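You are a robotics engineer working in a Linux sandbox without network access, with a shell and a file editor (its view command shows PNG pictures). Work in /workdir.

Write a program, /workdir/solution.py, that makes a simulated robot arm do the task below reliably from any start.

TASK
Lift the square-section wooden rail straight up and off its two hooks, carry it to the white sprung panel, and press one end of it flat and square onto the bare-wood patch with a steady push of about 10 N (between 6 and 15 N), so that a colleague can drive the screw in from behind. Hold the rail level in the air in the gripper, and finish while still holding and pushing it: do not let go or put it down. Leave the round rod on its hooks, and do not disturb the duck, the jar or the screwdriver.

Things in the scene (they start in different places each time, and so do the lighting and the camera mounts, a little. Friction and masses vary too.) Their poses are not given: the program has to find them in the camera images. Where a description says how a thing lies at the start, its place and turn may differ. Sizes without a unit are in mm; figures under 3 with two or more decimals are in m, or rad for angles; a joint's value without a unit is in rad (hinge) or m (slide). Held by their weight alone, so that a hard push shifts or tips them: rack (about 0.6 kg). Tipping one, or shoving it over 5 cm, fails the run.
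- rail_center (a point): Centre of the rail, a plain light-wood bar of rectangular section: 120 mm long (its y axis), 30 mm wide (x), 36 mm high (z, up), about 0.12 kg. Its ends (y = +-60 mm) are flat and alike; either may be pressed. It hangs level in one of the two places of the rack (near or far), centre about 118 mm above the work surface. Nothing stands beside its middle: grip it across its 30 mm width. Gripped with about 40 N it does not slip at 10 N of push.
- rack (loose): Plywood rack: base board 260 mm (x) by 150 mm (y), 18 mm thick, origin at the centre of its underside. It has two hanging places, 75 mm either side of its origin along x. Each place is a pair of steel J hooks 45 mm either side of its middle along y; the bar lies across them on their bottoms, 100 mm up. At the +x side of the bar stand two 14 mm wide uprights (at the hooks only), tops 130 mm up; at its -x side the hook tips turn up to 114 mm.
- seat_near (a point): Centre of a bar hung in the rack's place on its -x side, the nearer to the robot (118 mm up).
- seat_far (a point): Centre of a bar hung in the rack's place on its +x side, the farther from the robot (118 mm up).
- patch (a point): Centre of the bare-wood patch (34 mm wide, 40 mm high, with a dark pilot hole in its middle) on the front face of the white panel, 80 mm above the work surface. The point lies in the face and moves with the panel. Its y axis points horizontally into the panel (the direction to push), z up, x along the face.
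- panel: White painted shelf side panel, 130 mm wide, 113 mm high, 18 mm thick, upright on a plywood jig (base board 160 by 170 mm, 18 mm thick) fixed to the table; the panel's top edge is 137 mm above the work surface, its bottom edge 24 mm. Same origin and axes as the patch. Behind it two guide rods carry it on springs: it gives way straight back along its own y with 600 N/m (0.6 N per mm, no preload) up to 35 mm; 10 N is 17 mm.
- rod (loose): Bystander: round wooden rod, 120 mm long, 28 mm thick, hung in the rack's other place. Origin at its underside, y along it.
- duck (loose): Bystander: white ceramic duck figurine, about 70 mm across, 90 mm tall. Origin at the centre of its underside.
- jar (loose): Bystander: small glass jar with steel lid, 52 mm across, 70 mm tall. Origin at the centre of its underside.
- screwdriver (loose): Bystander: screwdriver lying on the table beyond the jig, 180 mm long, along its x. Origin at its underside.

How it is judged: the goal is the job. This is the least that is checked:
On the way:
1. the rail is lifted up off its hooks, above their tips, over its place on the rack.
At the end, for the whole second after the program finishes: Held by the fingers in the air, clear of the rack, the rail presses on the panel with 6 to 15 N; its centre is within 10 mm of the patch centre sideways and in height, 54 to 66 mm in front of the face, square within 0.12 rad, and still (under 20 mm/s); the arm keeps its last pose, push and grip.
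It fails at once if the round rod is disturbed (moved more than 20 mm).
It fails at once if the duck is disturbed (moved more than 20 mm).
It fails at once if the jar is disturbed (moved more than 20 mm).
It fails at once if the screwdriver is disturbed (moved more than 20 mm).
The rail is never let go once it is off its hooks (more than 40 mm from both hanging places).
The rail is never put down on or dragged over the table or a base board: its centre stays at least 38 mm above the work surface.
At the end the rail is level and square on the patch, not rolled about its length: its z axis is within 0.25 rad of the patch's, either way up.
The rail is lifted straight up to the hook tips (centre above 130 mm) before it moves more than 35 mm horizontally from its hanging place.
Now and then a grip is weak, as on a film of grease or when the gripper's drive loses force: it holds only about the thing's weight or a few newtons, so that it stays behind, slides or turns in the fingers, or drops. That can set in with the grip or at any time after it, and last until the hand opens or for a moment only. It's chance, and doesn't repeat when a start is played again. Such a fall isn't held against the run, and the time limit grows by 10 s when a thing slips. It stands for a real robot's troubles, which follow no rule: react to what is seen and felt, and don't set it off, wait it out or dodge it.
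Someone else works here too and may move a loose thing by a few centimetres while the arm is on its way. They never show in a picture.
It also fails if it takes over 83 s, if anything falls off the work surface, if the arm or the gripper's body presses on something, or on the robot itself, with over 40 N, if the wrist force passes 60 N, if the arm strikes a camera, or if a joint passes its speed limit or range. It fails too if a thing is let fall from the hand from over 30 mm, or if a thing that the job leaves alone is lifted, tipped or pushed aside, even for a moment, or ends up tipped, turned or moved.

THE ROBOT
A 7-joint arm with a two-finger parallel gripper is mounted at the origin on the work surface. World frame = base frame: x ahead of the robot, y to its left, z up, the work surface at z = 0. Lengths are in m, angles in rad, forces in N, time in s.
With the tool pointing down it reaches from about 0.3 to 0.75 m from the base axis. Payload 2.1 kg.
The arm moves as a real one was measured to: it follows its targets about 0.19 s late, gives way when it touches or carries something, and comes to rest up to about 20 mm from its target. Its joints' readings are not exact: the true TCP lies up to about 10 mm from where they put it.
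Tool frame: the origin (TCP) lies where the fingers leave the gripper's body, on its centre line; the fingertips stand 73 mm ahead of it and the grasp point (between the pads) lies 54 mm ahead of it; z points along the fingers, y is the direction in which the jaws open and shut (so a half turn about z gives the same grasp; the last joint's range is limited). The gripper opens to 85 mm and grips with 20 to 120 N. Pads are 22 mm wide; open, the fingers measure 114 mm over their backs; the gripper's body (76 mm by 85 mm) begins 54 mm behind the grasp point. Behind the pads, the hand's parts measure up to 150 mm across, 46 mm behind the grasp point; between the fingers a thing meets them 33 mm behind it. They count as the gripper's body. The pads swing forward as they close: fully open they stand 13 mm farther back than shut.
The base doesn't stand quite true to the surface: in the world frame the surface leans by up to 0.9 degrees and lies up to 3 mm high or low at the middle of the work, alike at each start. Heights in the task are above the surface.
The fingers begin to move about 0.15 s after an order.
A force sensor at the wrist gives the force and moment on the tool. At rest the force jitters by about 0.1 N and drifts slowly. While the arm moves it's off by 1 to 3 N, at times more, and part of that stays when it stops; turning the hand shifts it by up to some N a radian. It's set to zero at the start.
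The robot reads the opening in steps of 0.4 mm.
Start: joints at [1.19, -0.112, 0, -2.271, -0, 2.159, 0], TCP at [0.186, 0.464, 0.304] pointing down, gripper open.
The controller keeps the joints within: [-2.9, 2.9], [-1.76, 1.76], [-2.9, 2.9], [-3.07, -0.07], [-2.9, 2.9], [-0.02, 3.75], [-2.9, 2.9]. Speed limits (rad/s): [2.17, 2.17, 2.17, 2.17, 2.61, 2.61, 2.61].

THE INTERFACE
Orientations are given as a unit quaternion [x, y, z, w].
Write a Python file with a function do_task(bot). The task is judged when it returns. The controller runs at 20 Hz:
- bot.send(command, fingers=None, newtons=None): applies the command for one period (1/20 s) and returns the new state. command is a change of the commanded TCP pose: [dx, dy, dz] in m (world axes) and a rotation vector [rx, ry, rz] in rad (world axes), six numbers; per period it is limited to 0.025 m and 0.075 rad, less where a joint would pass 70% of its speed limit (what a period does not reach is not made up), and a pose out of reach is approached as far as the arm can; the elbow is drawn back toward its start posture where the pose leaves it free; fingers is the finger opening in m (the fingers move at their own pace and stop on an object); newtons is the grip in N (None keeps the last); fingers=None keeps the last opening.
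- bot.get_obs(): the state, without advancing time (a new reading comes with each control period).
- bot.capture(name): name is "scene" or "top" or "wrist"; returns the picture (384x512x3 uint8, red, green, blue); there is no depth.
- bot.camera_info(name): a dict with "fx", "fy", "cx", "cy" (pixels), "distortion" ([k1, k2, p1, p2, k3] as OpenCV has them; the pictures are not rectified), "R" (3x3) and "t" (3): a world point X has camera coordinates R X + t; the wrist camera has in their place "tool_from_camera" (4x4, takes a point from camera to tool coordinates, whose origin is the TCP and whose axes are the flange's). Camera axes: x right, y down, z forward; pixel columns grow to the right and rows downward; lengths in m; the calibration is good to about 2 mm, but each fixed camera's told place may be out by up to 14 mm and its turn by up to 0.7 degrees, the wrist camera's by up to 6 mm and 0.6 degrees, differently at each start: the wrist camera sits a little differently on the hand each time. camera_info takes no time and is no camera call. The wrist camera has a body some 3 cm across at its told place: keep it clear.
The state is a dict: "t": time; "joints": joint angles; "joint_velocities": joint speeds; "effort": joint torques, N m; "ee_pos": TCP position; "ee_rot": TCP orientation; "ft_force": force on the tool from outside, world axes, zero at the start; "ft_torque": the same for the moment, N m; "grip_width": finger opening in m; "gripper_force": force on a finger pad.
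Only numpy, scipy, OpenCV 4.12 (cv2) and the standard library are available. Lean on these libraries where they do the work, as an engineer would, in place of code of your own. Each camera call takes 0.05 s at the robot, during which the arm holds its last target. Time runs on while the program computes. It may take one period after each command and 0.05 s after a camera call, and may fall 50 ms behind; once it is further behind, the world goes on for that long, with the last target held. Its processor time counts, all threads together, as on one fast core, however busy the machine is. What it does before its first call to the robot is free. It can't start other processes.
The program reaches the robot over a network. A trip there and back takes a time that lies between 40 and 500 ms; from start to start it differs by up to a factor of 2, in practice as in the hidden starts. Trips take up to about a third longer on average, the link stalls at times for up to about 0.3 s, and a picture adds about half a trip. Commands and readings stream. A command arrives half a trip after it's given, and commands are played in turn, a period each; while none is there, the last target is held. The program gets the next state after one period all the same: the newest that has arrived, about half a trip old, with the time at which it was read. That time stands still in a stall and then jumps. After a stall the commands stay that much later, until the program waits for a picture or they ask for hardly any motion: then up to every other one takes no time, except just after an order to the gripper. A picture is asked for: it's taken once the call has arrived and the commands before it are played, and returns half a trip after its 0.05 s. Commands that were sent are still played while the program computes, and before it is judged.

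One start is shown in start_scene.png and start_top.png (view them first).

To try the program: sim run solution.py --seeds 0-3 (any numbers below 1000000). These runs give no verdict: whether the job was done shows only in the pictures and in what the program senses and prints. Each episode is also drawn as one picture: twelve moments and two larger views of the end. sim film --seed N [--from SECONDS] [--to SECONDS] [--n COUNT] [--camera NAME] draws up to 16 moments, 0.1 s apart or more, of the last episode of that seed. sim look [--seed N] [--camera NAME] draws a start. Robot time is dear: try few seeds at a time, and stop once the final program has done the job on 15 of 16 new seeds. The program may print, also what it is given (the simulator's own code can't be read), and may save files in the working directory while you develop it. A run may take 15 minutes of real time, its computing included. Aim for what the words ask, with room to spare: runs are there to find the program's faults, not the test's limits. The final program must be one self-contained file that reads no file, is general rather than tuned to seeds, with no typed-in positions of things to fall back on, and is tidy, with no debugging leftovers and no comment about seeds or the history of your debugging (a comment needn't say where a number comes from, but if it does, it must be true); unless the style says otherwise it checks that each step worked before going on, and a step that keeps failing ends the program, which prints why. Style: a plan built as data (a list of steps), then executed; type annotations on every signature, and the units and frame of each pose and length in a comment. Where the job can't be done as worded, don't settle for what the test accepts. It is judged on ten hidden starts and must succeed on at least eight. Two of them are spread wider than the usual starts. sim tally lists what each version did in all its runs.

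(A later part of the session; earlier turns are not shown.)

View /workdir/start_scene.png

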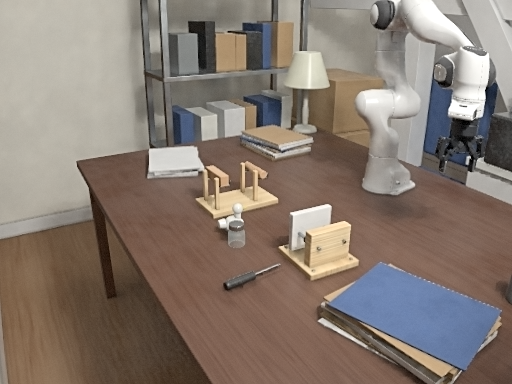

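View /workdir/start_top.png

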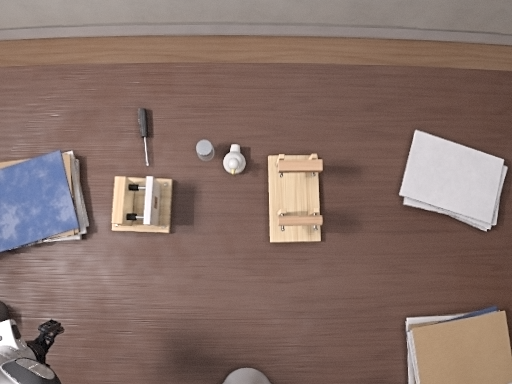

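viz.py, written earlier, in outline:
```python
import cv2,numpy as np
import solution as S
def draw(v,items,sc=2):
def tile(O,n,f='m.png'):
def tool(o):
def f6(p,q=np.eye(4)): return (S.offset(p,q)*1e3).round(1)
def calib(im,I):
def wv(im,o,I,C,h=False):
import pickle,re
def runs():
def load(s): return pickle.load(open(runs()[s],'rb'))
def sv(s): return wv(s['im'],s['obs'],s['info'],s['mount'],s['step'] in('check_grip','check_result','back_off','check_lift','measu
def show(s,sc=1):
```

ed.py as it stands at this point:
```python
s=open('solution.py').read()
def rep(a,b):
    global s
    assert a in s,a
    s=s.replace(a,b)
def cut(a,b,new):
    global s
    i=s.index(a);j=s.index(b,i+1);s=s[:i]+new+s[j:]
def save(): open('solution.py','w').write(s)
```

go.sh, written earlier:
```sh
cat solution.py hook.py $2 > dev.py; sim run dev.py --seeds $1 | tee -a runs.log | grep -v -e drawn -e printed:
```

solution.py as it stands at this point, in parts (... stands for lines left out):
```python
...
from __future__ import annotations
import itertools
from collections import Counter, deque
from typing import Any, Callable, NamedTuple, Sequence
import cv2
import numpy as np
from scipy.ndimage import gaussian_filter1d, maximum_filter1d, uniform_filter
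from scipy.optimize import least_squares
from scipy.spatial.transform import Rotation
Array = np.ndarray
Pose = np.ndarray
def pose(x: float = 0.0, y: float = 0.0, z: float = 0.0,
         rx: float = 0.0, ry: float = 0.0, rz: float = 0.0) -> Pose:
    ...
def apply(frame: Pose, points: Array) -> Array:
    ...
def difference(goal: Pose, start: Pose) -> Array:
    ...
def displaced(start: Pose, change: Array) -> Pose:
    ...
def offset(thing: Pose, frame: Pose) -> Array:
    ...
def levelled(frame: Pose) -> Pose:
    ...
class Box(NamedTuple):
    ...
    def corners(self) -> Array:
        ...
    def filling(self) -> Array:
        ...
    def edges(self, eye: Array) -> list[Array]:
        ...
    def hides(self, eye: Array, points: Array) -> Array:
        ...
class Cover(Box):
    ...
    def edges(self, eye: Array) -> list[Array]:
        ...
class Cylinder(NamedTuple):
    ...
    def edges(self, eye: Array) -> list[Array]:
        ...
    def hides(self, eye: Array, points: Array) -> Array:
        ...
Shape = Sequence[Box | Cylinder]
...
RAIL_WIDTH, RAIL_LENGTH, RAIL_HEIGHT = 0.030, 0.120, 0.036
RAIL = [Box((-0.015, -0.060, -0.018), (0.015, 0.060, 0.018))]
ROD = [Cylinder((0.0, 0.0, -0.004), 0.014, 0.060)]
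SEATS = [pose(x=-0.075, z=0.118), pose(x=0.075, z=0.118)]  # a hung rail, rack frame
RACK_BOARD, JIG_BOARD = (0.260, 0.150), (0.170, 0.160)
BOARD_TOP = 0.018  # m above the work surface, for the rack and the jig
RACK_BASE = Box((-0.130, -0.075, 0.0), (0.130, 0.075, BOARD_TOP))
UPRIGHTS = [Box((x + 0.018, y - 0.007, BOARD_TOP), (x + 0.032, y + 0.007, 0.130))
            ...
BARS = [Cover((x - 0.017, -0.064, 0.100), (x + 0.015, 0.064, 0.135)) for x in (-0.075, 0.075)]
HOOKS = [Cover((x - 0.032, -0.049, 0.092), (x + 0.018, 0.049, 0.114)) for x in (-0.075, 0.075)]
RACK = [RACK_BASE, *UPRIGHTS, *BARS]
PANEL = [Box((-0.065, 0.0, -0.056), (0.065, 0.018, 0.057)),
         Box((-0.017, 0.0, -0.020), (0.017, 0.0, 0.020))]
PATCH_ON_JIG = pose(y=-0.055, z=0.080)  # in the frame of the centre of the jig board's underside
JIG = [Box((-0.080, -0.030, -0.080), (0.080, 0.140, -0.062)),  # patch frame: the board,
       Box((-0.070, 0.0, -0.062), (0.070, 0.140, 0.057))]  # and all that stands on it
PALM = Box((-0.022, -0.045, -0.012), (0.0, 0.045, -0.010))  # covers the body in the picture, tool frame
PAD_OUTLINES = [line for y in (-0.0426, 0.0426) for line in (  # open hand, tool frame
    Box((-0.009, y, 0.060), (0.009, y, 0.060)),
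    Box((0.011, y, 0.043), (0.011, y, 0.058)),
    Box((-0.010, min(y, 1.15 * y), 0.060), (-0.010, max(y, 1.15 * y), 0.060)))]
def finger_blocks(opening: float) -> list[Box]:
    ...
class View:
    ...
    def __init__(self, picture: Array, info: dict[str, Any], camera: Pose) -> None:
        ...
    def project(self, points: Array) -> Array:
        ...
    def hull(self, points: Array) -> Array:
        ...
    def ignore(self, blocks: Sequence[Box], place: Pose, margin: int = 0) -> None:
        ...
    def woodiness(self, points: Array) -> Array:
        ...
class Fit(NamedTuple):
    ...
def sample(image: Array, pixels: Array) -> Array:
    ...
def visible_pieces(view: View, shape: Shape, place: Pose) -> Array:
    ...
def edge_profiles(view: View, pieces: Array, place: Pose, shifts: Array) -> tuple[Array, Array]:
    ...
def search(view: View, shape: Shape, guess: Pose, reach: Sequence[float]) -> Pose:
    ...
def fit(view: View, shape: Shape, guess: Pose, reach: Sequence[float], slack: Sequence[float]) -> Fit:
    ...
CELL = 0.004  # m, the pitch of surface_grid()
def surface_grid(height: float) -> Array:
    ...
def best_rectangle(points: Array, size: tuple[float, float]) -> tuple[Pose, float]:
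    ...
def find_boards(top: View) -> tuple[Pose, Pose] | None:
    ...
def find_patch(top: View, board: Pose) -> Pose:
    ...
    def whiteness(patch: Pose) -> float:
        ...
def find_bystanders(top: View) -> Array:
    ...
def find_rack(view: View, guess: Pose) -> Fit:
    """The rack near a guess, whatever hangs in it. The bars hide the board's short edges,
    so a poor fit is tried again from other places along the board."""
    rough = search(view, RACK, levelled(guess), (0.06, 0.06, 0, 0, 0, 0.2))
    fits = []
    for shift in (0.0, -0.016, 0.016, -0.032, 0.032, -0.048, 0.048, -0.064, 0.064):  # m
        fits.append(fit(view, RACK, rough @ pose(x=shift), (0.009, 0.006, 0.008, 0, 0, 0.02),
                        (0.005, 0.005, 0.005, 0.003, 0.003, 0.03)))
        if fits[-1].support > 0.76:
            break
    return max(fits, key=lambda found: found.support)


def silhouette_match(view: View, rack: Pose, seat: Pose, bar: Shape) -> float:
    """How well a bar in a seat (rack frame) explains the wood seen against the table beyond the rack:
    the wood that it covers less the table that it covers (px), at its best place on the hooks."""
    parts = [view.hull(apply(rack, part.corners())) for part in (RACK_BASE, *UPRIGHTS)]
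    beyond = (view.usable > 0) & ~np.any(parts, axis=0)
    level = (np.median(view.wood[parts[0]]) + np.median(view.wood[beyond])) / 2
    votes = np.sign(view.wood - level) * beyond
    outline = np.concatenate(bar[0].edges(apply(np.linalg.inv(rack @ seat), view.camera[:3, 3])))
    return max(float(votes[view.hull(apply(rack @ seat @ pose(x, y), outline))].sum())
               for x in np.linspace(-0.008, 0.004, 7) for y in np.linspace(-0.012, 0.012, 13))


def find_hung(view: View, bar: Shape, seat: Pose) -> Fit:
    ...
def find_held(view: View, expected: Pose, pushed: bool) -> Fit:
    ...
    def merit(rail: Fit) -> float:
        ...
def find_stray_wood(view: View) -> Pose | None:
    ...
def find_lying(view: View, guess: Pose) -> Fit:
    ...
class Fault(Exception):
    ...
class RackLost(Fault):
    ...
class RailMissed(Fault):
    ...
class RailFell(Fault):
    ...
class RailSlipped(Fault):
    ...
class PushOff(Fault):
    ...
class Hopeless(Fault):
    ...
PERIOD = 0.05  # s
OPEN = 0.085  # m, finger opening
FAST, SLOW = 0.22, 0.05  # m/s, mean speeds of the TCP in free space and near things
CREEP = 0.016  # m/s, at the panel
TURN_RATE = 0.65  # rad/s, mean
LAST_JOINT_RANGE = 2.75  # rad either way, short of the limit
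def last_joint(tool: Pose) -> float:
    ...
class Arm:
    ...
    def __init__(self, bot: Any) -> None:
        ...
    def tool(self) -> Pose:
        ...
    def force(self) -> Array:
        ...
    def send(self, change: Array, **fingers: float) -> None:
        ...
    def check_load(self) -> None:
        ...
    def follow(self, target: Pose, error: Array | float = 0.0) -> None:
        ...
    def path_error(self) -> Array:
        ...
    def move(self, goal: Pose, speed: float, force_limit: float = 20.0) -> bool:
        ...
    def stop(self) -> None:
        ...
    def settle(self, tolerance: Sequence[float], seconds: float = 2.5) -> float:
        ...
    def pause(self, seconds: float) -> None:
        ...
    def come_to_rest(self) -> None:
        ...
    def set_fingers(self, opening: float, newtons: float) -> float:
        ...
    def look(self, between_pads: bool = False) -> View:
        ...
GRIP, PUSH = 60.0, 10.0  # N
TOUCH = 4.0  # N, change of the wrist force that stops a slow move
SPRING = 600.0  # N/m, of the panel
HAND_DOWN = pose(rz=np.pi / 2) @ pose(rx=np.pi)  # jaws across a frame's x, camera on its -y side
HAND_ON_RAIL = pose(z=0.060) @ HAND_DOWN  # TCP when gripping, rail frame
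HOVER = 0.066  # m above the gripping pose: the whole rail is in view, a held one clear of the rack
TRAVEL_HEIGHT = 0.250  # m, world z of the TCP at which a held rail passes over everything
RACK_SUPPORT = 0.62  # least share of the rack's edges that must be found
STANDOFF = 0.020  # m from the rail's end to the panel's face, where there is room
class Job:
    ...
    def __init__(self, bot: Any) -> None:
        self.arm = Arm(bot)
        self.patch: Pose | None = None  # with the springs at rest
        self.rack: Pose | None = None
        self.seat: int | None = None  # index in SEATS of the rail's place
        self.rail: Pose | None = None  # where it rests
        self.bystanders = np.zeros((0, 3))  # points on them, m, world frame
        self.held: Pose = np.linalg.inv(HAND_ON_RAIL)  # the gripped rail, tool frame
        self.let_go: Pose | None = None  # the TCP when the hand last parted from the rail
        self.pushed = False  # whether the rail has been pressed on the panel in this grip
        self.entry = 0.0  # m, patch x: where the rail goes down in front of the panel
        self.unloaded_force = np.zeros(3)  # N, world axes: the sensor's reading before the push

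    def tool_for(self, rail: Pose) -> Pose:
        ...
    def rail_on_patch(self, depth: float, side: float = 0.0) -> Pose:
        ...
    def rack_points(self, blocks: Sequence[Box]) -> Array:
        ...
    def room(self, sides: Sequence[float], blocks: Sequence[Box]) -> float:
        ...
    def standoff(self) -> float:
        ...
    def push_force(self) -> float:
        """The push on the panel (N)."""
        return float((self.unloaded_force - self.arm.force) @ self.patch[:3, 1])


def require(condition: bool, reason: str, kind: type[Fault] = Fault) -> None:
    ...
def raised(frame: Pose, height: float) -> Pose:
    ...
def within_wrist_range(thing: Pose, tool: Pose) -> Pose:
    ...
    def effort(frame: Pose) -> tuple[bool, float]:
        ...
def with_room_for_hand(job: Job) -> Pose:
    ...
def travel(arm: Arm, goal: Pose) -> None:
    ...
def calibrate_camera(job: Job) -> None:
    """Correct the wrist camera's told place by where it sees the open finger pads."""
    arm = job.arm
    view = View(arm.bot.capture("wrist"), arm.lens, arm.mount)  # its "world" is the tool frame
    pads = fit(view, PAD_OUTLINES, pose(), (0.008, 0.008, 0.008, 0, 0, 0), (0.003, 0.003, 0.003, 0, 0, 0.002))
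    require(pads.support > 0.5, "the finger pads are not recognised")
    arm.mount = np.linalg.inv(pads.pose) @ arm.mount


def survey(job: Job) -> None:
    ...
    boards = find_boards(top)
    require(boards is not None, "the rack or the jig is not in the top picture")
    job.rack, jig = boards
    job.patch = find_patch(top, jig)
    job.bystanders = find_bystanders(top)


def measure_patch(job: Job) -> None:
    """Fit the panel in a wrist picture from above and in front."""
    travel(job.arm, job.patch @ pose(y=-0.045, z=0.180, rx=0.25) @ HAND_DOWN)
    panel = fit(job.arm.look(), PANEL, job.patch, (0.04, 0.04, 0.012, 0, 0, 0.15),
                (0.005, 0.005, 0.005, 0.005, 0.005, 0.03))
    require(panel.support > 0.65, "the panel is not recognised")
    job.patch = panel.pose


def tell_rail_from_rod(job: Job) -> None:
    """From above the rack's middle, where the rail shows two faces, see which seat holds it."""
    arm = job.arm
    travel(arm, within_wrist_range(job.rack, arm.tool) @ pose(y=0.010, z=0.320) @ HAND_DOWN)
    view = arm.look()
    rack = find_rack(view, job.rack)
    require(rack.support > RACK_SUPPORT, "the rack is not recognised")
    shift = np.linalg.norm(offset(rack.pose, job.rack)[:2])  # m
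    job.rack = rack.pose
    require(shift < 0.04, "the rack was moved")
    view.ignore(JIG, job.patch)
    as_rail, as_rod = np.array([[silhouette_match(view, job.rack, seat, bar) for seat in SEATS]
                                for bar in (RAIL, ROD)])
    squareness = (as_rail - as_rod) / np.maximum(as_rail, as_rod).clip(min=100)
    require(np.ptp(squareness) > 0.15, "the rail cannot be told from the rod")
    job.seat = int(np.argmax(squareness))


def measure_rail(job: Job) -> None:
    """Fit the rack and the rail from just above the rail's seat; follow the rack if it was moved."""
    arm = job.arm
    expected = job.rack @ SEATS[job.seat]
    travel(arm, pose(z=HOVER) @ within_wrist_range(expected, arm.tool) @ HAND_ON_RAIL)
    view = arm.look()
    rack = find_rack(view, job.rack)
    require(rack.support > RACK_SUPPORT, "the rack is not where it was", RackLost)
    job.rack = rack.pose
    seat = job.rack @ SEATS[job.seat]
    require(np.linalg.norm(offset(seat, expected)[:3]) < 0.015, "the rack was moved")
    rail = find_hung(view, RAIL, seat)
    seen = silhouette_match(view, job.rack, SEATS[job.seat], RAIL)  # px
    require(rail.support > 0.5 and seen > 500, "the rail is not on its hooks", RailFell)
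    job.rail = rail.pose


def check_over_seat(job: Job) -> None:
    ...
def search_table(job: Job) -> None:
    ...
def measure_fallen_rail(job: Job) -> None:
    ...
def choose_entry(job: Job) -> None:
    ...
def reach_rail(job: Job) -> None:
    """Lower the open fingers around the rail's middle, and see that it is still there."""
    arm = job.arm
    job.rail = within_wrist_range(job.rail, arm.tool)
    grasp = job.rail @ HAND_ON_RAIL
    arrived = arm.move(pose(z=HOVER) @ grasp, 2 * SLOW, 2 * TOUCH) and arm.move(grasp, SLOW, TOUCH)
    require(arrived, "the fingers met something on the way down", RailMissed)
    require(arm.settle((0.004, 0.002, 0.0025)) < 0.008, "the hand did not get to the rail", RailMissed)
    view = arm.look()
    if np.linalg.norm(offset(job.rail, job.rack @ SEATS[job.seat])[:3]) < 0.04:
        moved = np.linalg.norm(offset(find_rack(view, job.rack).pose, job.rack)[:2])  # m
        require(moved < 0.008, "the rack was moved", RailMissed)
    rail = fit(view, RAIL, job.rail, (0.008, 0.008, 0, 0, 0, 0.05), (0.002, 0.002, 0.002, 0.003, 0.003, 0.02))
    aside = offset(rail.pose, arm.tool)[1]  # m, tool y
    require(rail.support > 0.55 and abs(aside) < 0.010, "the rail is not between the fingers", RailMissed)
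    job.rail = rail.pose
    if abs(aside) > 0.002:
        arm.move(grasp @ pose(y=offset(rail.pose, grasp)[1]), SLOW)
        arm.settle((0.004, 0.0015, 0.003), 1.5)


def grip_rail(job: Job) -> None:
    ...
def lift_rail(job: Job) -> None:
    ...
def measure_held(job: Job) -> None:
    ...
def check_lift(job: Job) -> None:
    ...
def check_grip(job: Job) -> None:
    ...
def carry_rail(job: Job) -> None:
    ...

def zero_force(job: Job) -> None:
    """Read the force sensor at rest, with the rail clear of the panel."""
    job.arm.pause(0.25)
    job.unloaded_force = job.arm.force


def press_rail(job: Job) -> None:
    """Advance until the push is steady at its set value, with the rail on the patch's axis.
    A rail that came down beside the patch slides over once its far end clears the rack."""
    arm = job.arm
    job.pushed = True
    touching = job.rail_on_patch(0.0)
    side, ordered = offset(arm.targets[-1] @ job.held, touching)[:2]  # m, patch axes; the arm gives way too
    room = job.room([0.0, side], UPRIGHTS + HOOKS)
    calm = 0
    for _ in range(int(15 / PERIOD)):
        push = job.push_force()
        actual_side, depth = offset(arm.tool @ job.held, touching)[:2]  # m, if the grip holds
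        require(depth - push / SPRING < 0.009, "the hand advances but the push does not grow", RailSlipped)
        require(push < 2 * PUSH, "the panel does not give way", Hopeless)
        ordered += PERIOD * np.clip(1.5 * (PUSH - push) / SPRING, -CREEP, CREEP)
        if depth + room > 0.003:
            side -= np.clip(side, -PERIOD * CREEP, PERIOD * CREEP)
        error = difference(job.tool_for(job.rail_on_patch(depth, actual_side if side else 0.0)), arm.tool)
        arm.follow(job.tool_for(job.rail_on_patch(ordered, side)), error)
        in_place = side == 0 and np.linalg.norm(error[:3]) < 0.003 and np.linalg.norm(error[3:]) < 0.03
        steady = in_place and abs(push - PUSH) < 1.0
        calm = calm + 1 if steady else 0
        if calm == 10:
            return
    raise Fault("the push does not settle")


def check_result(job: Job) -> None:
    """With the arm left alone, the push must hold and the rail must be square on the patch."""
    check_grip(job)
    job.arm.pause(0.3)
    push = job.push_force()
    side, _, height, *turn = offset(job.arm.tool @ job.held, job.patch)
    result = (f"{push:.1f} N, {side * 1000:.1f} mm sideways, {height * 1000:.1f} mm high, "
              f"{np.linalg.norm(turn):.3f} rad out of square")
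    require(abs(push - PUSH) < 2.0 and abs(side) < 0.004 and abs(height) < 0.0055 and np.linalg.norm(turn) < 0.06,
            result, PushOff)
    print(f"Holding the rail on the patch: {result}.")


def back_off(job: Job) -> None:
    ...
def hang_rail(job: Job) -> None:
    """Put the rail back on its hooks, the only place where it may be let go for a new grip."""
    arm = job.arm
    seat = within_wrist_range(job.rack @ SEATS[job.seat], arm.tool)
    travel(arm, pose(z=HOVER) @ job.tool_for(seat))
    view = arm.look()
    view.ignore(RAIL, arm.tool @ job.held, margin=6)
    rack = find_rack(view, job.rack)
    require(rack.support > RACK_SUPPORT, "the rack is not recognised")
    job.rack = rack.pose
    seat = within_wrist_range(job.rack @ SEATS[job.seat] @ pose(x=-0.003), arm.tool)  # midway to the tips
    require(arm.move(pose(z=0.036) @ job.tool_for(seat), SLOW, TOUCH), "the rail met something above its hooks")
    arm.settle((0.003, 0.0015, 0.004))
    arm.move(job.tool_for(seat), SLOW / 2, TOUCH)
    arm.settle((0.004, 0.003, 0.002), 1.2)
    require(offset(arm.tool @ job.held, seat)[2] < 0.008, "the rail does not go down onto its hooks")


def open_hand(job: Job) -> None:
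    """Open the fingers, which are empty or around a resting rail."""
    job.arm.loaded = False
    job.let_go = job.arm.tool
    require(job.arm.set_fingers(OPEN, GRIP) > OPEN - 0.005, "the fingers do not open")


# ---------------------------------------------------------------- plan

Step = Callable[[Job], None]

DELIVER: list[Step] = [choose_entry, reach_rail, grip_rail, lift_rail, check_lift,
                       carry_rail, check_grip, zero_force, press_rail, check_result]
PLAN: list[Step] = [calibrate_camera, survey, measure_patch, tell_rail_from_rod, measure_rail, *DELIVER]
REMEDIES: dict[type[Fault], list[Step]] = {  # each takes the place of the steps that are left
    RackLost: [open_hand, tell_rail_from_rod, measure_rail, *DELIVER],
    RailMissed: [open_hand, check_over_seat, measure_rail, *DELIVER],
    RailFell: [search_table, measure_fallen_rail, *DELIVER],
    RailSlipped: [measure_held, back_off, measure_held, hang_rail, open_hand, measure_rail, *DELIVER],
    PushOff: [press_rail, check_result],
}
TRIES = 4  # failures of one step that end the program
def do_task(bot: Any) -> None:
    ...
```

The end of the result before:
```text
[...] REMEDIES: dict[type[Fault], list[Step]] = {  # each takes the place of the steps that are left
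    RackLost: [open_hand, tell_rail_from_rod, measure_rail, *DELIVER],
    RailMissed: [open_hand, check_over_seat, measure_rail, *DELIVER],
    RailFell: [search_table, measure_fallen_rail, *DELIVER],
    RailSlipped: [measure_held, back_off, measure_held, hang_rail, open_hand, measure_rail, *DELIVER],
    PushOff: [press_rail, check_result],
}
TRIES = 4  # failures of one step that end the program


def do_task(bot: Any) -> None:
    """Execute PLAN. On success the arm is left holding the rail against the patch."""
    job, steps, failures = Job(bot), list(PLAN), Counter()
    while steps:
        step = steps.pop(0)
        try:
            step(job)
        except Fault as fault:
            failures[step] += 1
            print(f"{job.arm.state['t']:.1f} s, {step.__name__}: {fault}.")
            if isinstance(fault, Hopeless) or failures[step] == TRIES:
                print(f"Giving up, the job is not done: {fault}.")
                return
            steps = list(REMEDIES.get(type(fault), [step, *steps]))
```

```bash
cd /workdir; python3 -c "
from viz import *
O=[]
for k in (45,46):
 D=load(k)
 for s in D['shots'][3:]:
  if s['step'] in('tell_rail_from_rod','measure_rail','reach_rail'):
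    F=s['fits'];r=max([f for f in F if len(f[0])>2],key=lambda f:f[2]);print(k,s['step'],f6(r[1]),round(r[2],2),len(F),f6(F[-1][1])[:3],round(F[-1][2],2),s['obs']['joints'][6].round(2))
    O.append(draw(sv(s),[(S.RACK,r[1])]+([(S.RAIL,F[-1][1])] if len(F[-1][0])==1 else []),1))
tile(O[:4]+O[-4:],4)"
```

View /workdir/m.png

```text
45 tell_rail_from_rod [ 582.3 -204.7    1.3  -22.7   -6.   584.8] 0.86 1 [ 582.3 -204.7    1.3] 0.86 0.59
45 measure_rail [ 581.3 -204.     2.6  -18.4   -5.8  584.6] 0.78 2 [ 514.5 -241.2  119.6] 0.83 0.56
45 reach_rail [ 643.3 -162.1    3.3   -0.1    0.   586.9] 0.81 9 [ 643.3 -162.1    3.3] 0.81 0.54
45 measure_rail [ 581.5 -203.8    2.7  -18.    -7.5  585.7] 0.79 2 [ 515.  -240.9  119.8] 0.85 0.54
45 reach_rail [ 641.8 -163.1    3.2    0.6    0.1  585. ] 0.76 9 [ 641.8 -163.1    3.2] 0.76 0.54
45 measure_rail [ 581.6 -204.2    2.4  -19.1   -2.6  584.5] 0.77 2 [ 515.  -241.2  119.8] 0.94 0.54
45 reach_rail [ 639.9 -164.3    3.4    0.8    0.2  583.5] 0.84 9 [ 639.9 -164.3    3.4] 0.84 0.56
45 measure_rail [ 581.8 -203.8    2.9  -17.3   -3.6  584.1] 0.74 10 [ 515.  -241.1  120. ] 0.92 0.56
45 reach_rail [ 639.6 -164.3    3.7    0.1   -0.4  585.6] 0.78 9 [ 639.6 -164.3    3.7] 0.78 0.56
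46 tell_rail_from_rod [ 560.1 -199.7    2.3  -23.9   -7.8 -209.6] 0.75 9 [ 615.5 -211.8    1.2] 0.4 -1.77
46 tell_rail_from_rod [ 559.5 -200.1    1.9  -29.9   -3.9 -213.7] 0.8 1 [ 559.5 -200.1    1.9] 0.8 -1.7
46 measure_rail [ 558.8 -198.2    1.2  -30.1  -14.4 -213.5] 0.72 9 [ 632.7 -214.    -0.1] 0.4 -1.58
46 measure_rail [ 558.5 -199.5    1.3  -31.6  -15.8 -211.8] 0.79 2 [ 630.7 -208.1  119.9] 0.86 -1.66
46 reach_rail [ 557.8 -197.9    0.6  -29.9  -16.4 -210.7] 0.76 10 [ 630.1 -206.4  118.4] 0.82 -1.66
46 measure_rail [ 558.8 -199.     1.2  -29.8  -13.8 -211.7] 0.76 2 [ 634.7 -208.3  119.9] 0.75 -1.66
46 reach_rail [ 557.9 -198.     0.6  -30.3  -13.  -210.2] 0.78 2 [ 633.9 -206.9  118.5] 0.83 -1.66
```

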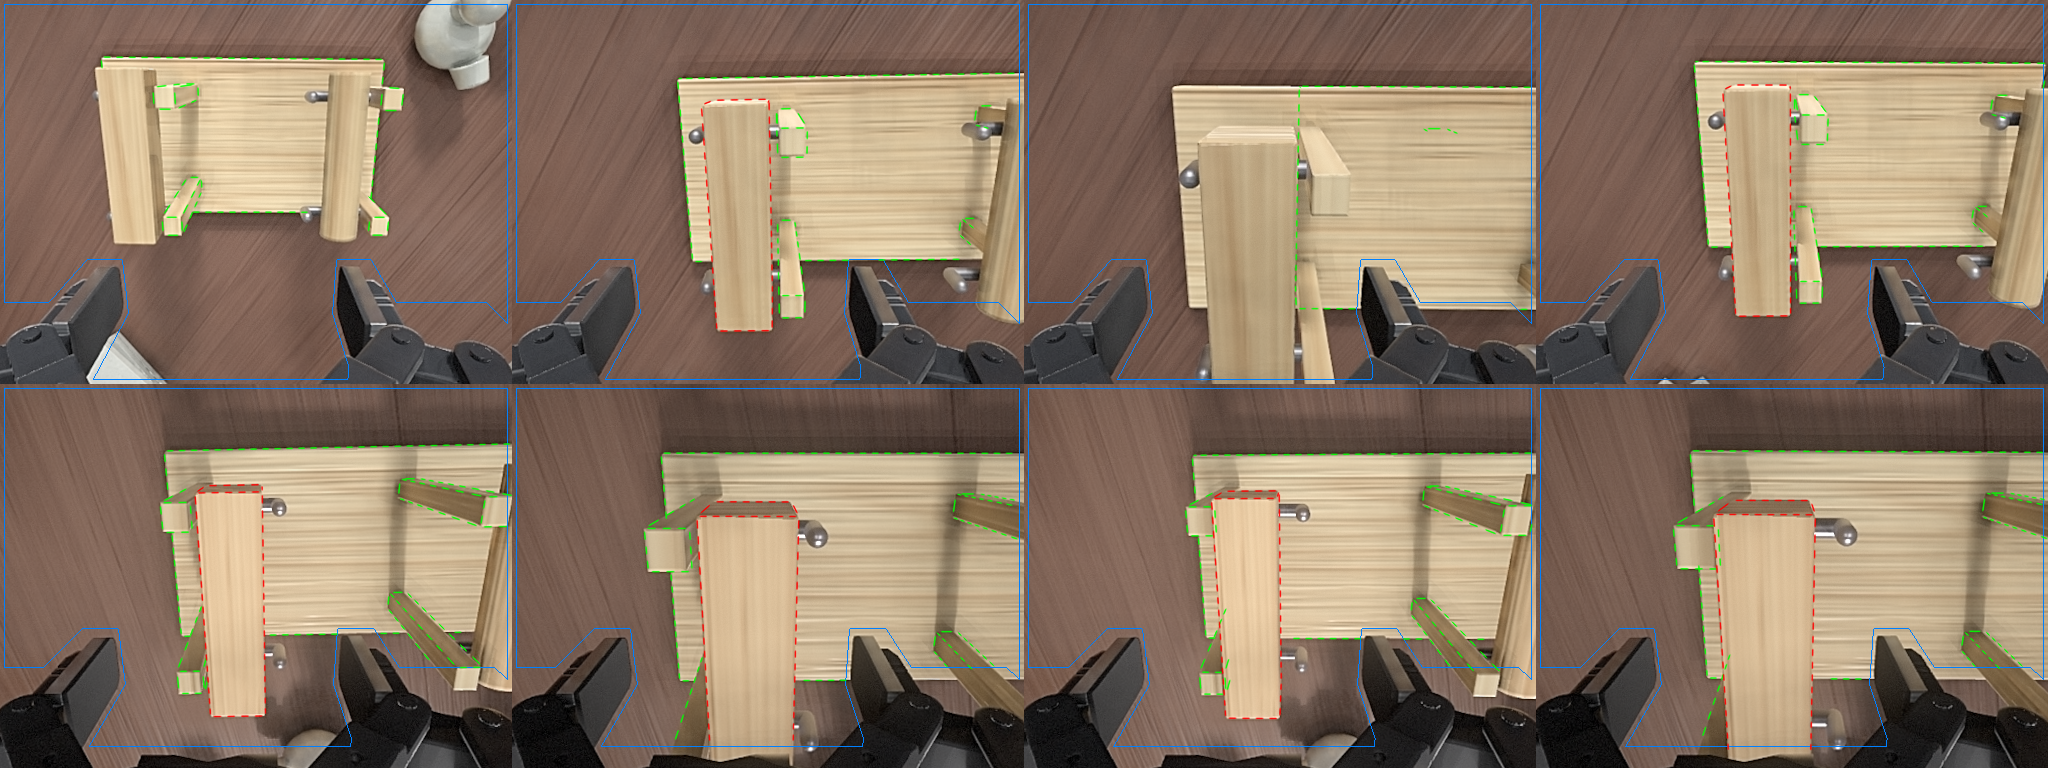

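```bash
cd /workdir; python3 - <<'E'
from ed import *
cut('    rough = search(view, RACK','def silhouette_match','''    rough = search(view, RACK, guess, (0.06, 0.06, 0, 0, 0, 0.2))
    starts = [guess] + [rough @ pose(x=0.016 * k) for k in sorted(range(-4, 5), key=abs)]
    fits: list[Fit] = []
    for start in starts:
        fits.append(fit(view, RACK, start, (0.009, 0.006, 0.008, 0, 0, 0.02),
                        (0.005, 0.005, 0.005, 0.003, 0.003, 0.03)))
        if fits[0].support > 0.76 and fits[0].evidence > 40:
            break
    return max(fits, key=lambda found: found.evidence)


''')
rep("pads.support > 0.5","pads.support > 0.4")
rep("self.let_go: Pose | None = None  # the TCP when the hand last parted from the rail","self.let_go: Pose = self.arm.tool  # the TCP when the hand was last opened")
rep("arm.tool)  # midway to the tips\n","""arm.tool)  # midway to the tips
    slid = offset(job.held, np.linalg.inv(HAND_ON_RAIL))[1]  # m, rail y
    seat = seat @ pose(y=np.clip(slid / 4, -0.007, 0.007))  # keeps the fingers off the hooks
""")
save()
E
cat > t11.py <<'E'
from viz import *;from solution import *;import sys
from multiprocessing import Pool
def one(k):
  D=load(k);out=[];seen=set()
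  for s in D['shots']:
    n=s['step']
    if n in seen or not s['fits']: continue
    seen.add(n)
    if n in('tell_rail_from_rod','measure_rail','reach_rail','hang_rail'):
        v=sv(s);g=s['job']['rack'];r=find_rack(v,g);bad=[]
        for d in ((.035,0,.1),(-.035,0,0),(0.01,.035,-.1),(.05,0,0)):
            q=find_rack(v,r.pose@pose(d[0],d[1],rz=d[2]))
            if np.abs(f6(q.pose,r.pose)[:2]).max()>3: bad.append((d,f6(q.pose,r.pose)[0].item(),round(q.support,2),round(q.evidence)))
        out.append(f"{n[:9]} {f6(r.pose,g)[:2]} {r.support:.2f} {r.evidence:.0f} {bad or ''}")
    if n=='measure_patch':
        v=sv(s);P=s['after']['patch'];bad=[]
        for d in ((.03,0,.1),(-.03,0,0),(0,.03,-.1),(0,-.03,0),(.025,.025,-.12),(-.025,-.025,.12)):
            q=fit(v,PANEL,levelled(P)@pose(d[0],d[1],.006,rz=d[2]),(0.04, 0.04, 0.012, 0, 0, 0.15),(0.005, 0.005, 0.005, 0.005, 0.005, 0.03))
            if np.abs(f6(q.pose,P)[:3]).max()>2: bad.append((f6(q.pose,P)[:3].tolist(),round(q.support,2)))
        out.append(f"panel {f6(P,s['job']['patch'])[[0,1,2,5]]} {bad or ''}")
    if n=='check_result':
        j=s['job'];e=[offset(tool(o)@j['held'],j['patch'])[1]+.06-(j['unloaded_force']-o['ft_force'])@j['patch'][:3,1]/600 for m,_,o in D['log'] if m=='press_rail' and o['t']<s['obs']['t']];out.append('slipmargin %.1f %.1f'%(max(e)*1e3,e[-1]*1e3))
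  return f'{k} '+' | '.join(out)
cv2.setNumThreads(0)
print('\n'.join(Pool(4).map(one,list(map(int,sys.argv[1:])) or list(runs()),1)))
E
OMP_NUM_THREADS=1 python3 t11.py
```

```text
0 panel [-1.4  5.7 -5.6 18.5]  | tell_rail [ 0.4 -4.2] 0.82 27  | measure_r [1.3 0.1] 0.82 46  | reach_rai [-4.7 -1.6] 0.80 38  | slipmargin -1.6 -2.0
7 panel [11.3  8.4 -5.5 -6.9]  | tell_rail [2.9 4.6] 0.83 32  | measure_r [ 2.7 -1.3] 0.85 45  | reach_rai [-5.2 -2.3] 0.85 39  | slipmargin -1.5 -1.8
1 panel [21.7 -5.7 -3.3 -2.7]  | tell_rail [ -0.8 -20.9] 0.82 27  | measure_r [ 1.  -1.8] 0.84 49  | reach_rai [-2.2  3.3] 0.77 33  | hang_rail [-0.2  3.5] 0.75 29  | slipmargin -1.1 -1.6
10 panel [ 9.5 10.  -5.1 13.1]  | tell_rail [11.3  3.2] 0.81 33  | measure_r [0.8 0.1] 0.80 42  | reach_rai [-3.8 -2. ] 0.80 40  | slipmargin -2.8 -2.9
11 panel [21.6  2.3 -4.8 -2. ]  | tell_rail [15.5  3.4] 0.82 32  | measure_r [-0.5 -0.6] 0.78 35  | reach_rai [-0.3  0.3] 0.94 34 [((-0.035, 0, 0), -13.5, 0.59, 15)] | slipmargin -0.7 -0.7
12 panel [ -1.3  -1.2  -5.6 -22.2]  | tell_rail [ 11.  -10.8] 0.84 35  | measure_r [ 0.6 -1.1] 0.86 50  | reach_rai [-2.5  0.9] 0.85 41  | slipmargin -2.2 -2.3
13 panel [-5.1 -5.1 -5.3 12.1]  | tell_rail [-6.9 -9.8] 0.83 26  | measure_r [ 0.4 -3.2] 0.83 43  | reach_rai [-3.4  2.1] 0.78 35  | slipmargin 0.4 0.1
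14 panel [13.9 -5.5 -4.3 -4.1]  | tell_rail [ -1.8 -10.6] 0.80 25  | measure_r [4.9 2.1] 0.78 30  | reach_rai [-2.5 -0.7] 0.93 33  | slipmargin -1.4 -1.5
15 panel [ 7.7  0.  -4.  -4.9]  | tell_rail [10.8 -0.8] 0.84 34  | measure_r [-0.6 -1.4] 0.83 33  | reach_rai [-1.6  0.5] 0.95 33 [((-0.035, 0, 0), -47.7, 0.52, 16)] | slipmargin -2.8 -3.4
16 panel [14.2 15.2 -3.8 10.2]  | tell_rail [14.9  3.5] 0.85 35  | measure_r [ 0.5 -1.4] 0.82 48  | reach_rai [-1.4  2.3] 0.83 37  | slipmargin -1.2 -1.4
17 panel [22.4 -4.7 -4.7 -1.5]  | tell_rail [ 20.2 -14.6] 0.86 32  | measure_r [-0.3 -0.8] 0.85 35  | reach_rai [-0.6  0.4] 0.89 32 [((-0.035, 0, 0), -51.1, 0.45, 13)] | slipmargin -3.5 -3.8
58 panel [ 8.6  4.8 -4.6  4.8]  | tell_rail [6.3 1.3] 0.81 33  | measure_r [-0.4 -1.5] 0.86 35  | reach_rai [0.  1.3] 0.93 32  | slipmargin 0.1 -0.7
70 panel [  8.6 -12.7  -5.9  30.6]  | tell_rail [ -3.3 -21.2] 0.82 30  | measure_r [ 1.1 -0.9] 0.83 47  | reach_rai [-1.7  3.1] 0.78 33  | slipmargin -0.6 -0.6
37 panel [-0.6  4.8 -6.9  1.2]  | tell_rail [ 0.8 -8. ] 0.82 33  | measure_r [ 2.  -0.6] 0.79 44  | reach_rai [-3.6  2. ] 0.82 35  | slipmargin -1.8 -2.1
18 panel [ 6.6 -2.5 -4.1  5.2]  | tell_rail [ 10.9 -15.8] 0.83 36  | measure_r [-1.3 -0.3] 0.77 36  | reach_rai [-0.4 -0.7] 0.91 37 [((-0.035, 0, 0), -36.1, 0.53, 17)] | slipmargin -2.5 -3.1
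57 panel [ 7.7  5.  -4.2  7.2]  | tell_rail [12.1 -6.3] 0.86 35  | measure_r [-1.2 -1. ] 0.83 37  | reach_rai [-0.9 -0.2] 0.91 34 [((-0.035, 0, 0), -12.8, 0.53, 13)] | hang_rail [0.7 0.8] 0.73 27  | slipmargin -2.5 -3.5
50 panel [19.2 24.8 -5.1 -6.2]  | tell_rail [22.4 -4.5] 0.90 37  | measure_r [-0.5  0.1] 0.79 47  | reach_rai [-1.8  2.2] 0.79 36  | slipmargin -2.1 -2.1
46 panel [ 3.5  8.8 -5.7  9.8]  | tell_rail [-24.7 -34.2] 0.75 24  | measure_r [ 36.  -19.8] 0.72 30  | reach_rai [-1.   1.4] 0.77 30  | slipmargin 0.1 -0.0
45 panel [ 0.8 12.8 -5.9  0.4]  | tell_rail [1.1 5.6] 0.86 34  | measure_r [-0.5  1. ] 0.78 36  | reach_rai [-0.4  0.5] 0.78 35
```

```bash
cd /workdir; python3 - <<'E'
from ed import *
rep("if fits[0].support > 0.76 and fits[0].evidence > 40:","if len(fits) <= 2 and fits[-1].support > 0.76:")
rep('''        moved = np.linalg.norm(offset(find_rack(view, job.rack).pose, job.rack)[:2])  # m
        require(moved < 0.008,''','''        rack = find_rack(view, job.rack)
        moved = np.linalg.norm(offset(rack.pose, job.rack)[:2])  # m
        require(rack.support > RACK_SUPPORT and moved < 0.009,''')
rep("push / SPRING < 0.009","push / SPRING < 0.006");rep("panel.support > 0.65","panel.support > 0.55")
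save()
E
sh go.sh 45 inj_panel.py
```

```text
seed 45: ran (65.29 s, 1.29 s of it while the program computed)
  peaks (forces smoothed over 0.04 s; joint_speed as a share of its limit): {'wrist_N': 9.96, 'joint_speed': 0.43}
    d/r_219656_8121.pkl
    33.2 s, check_grip: the rail has slipped -6 mm along, -14 mm up, 0.68 rad.
    33.4 s, measure_held: the fingers are empty.
    34.4 s, check_over_seat: the rail was lost away from its hooks.
    Holding the rail on the patch: 9.9 N, -0.4 mm sideways, -0.9 mm high, 0.007 rad out of square.
    end t=61.5
    push after 9.8..10.1
    calibrate:1.00 measure_p:0.90 tell_rail:0.86 measure_r:0.79,0.85 reach_rai:0.78,0.85 check_lif:0.77,0.48 check_gri:0.43,0.40 measure_f:0.94,0.86 measure_f:0.82,0.56 reach_rai:0.96 check_lif:0.91,0.45 check_gri:0.85,0.37 check_res:0.87,0.49
1 run
```

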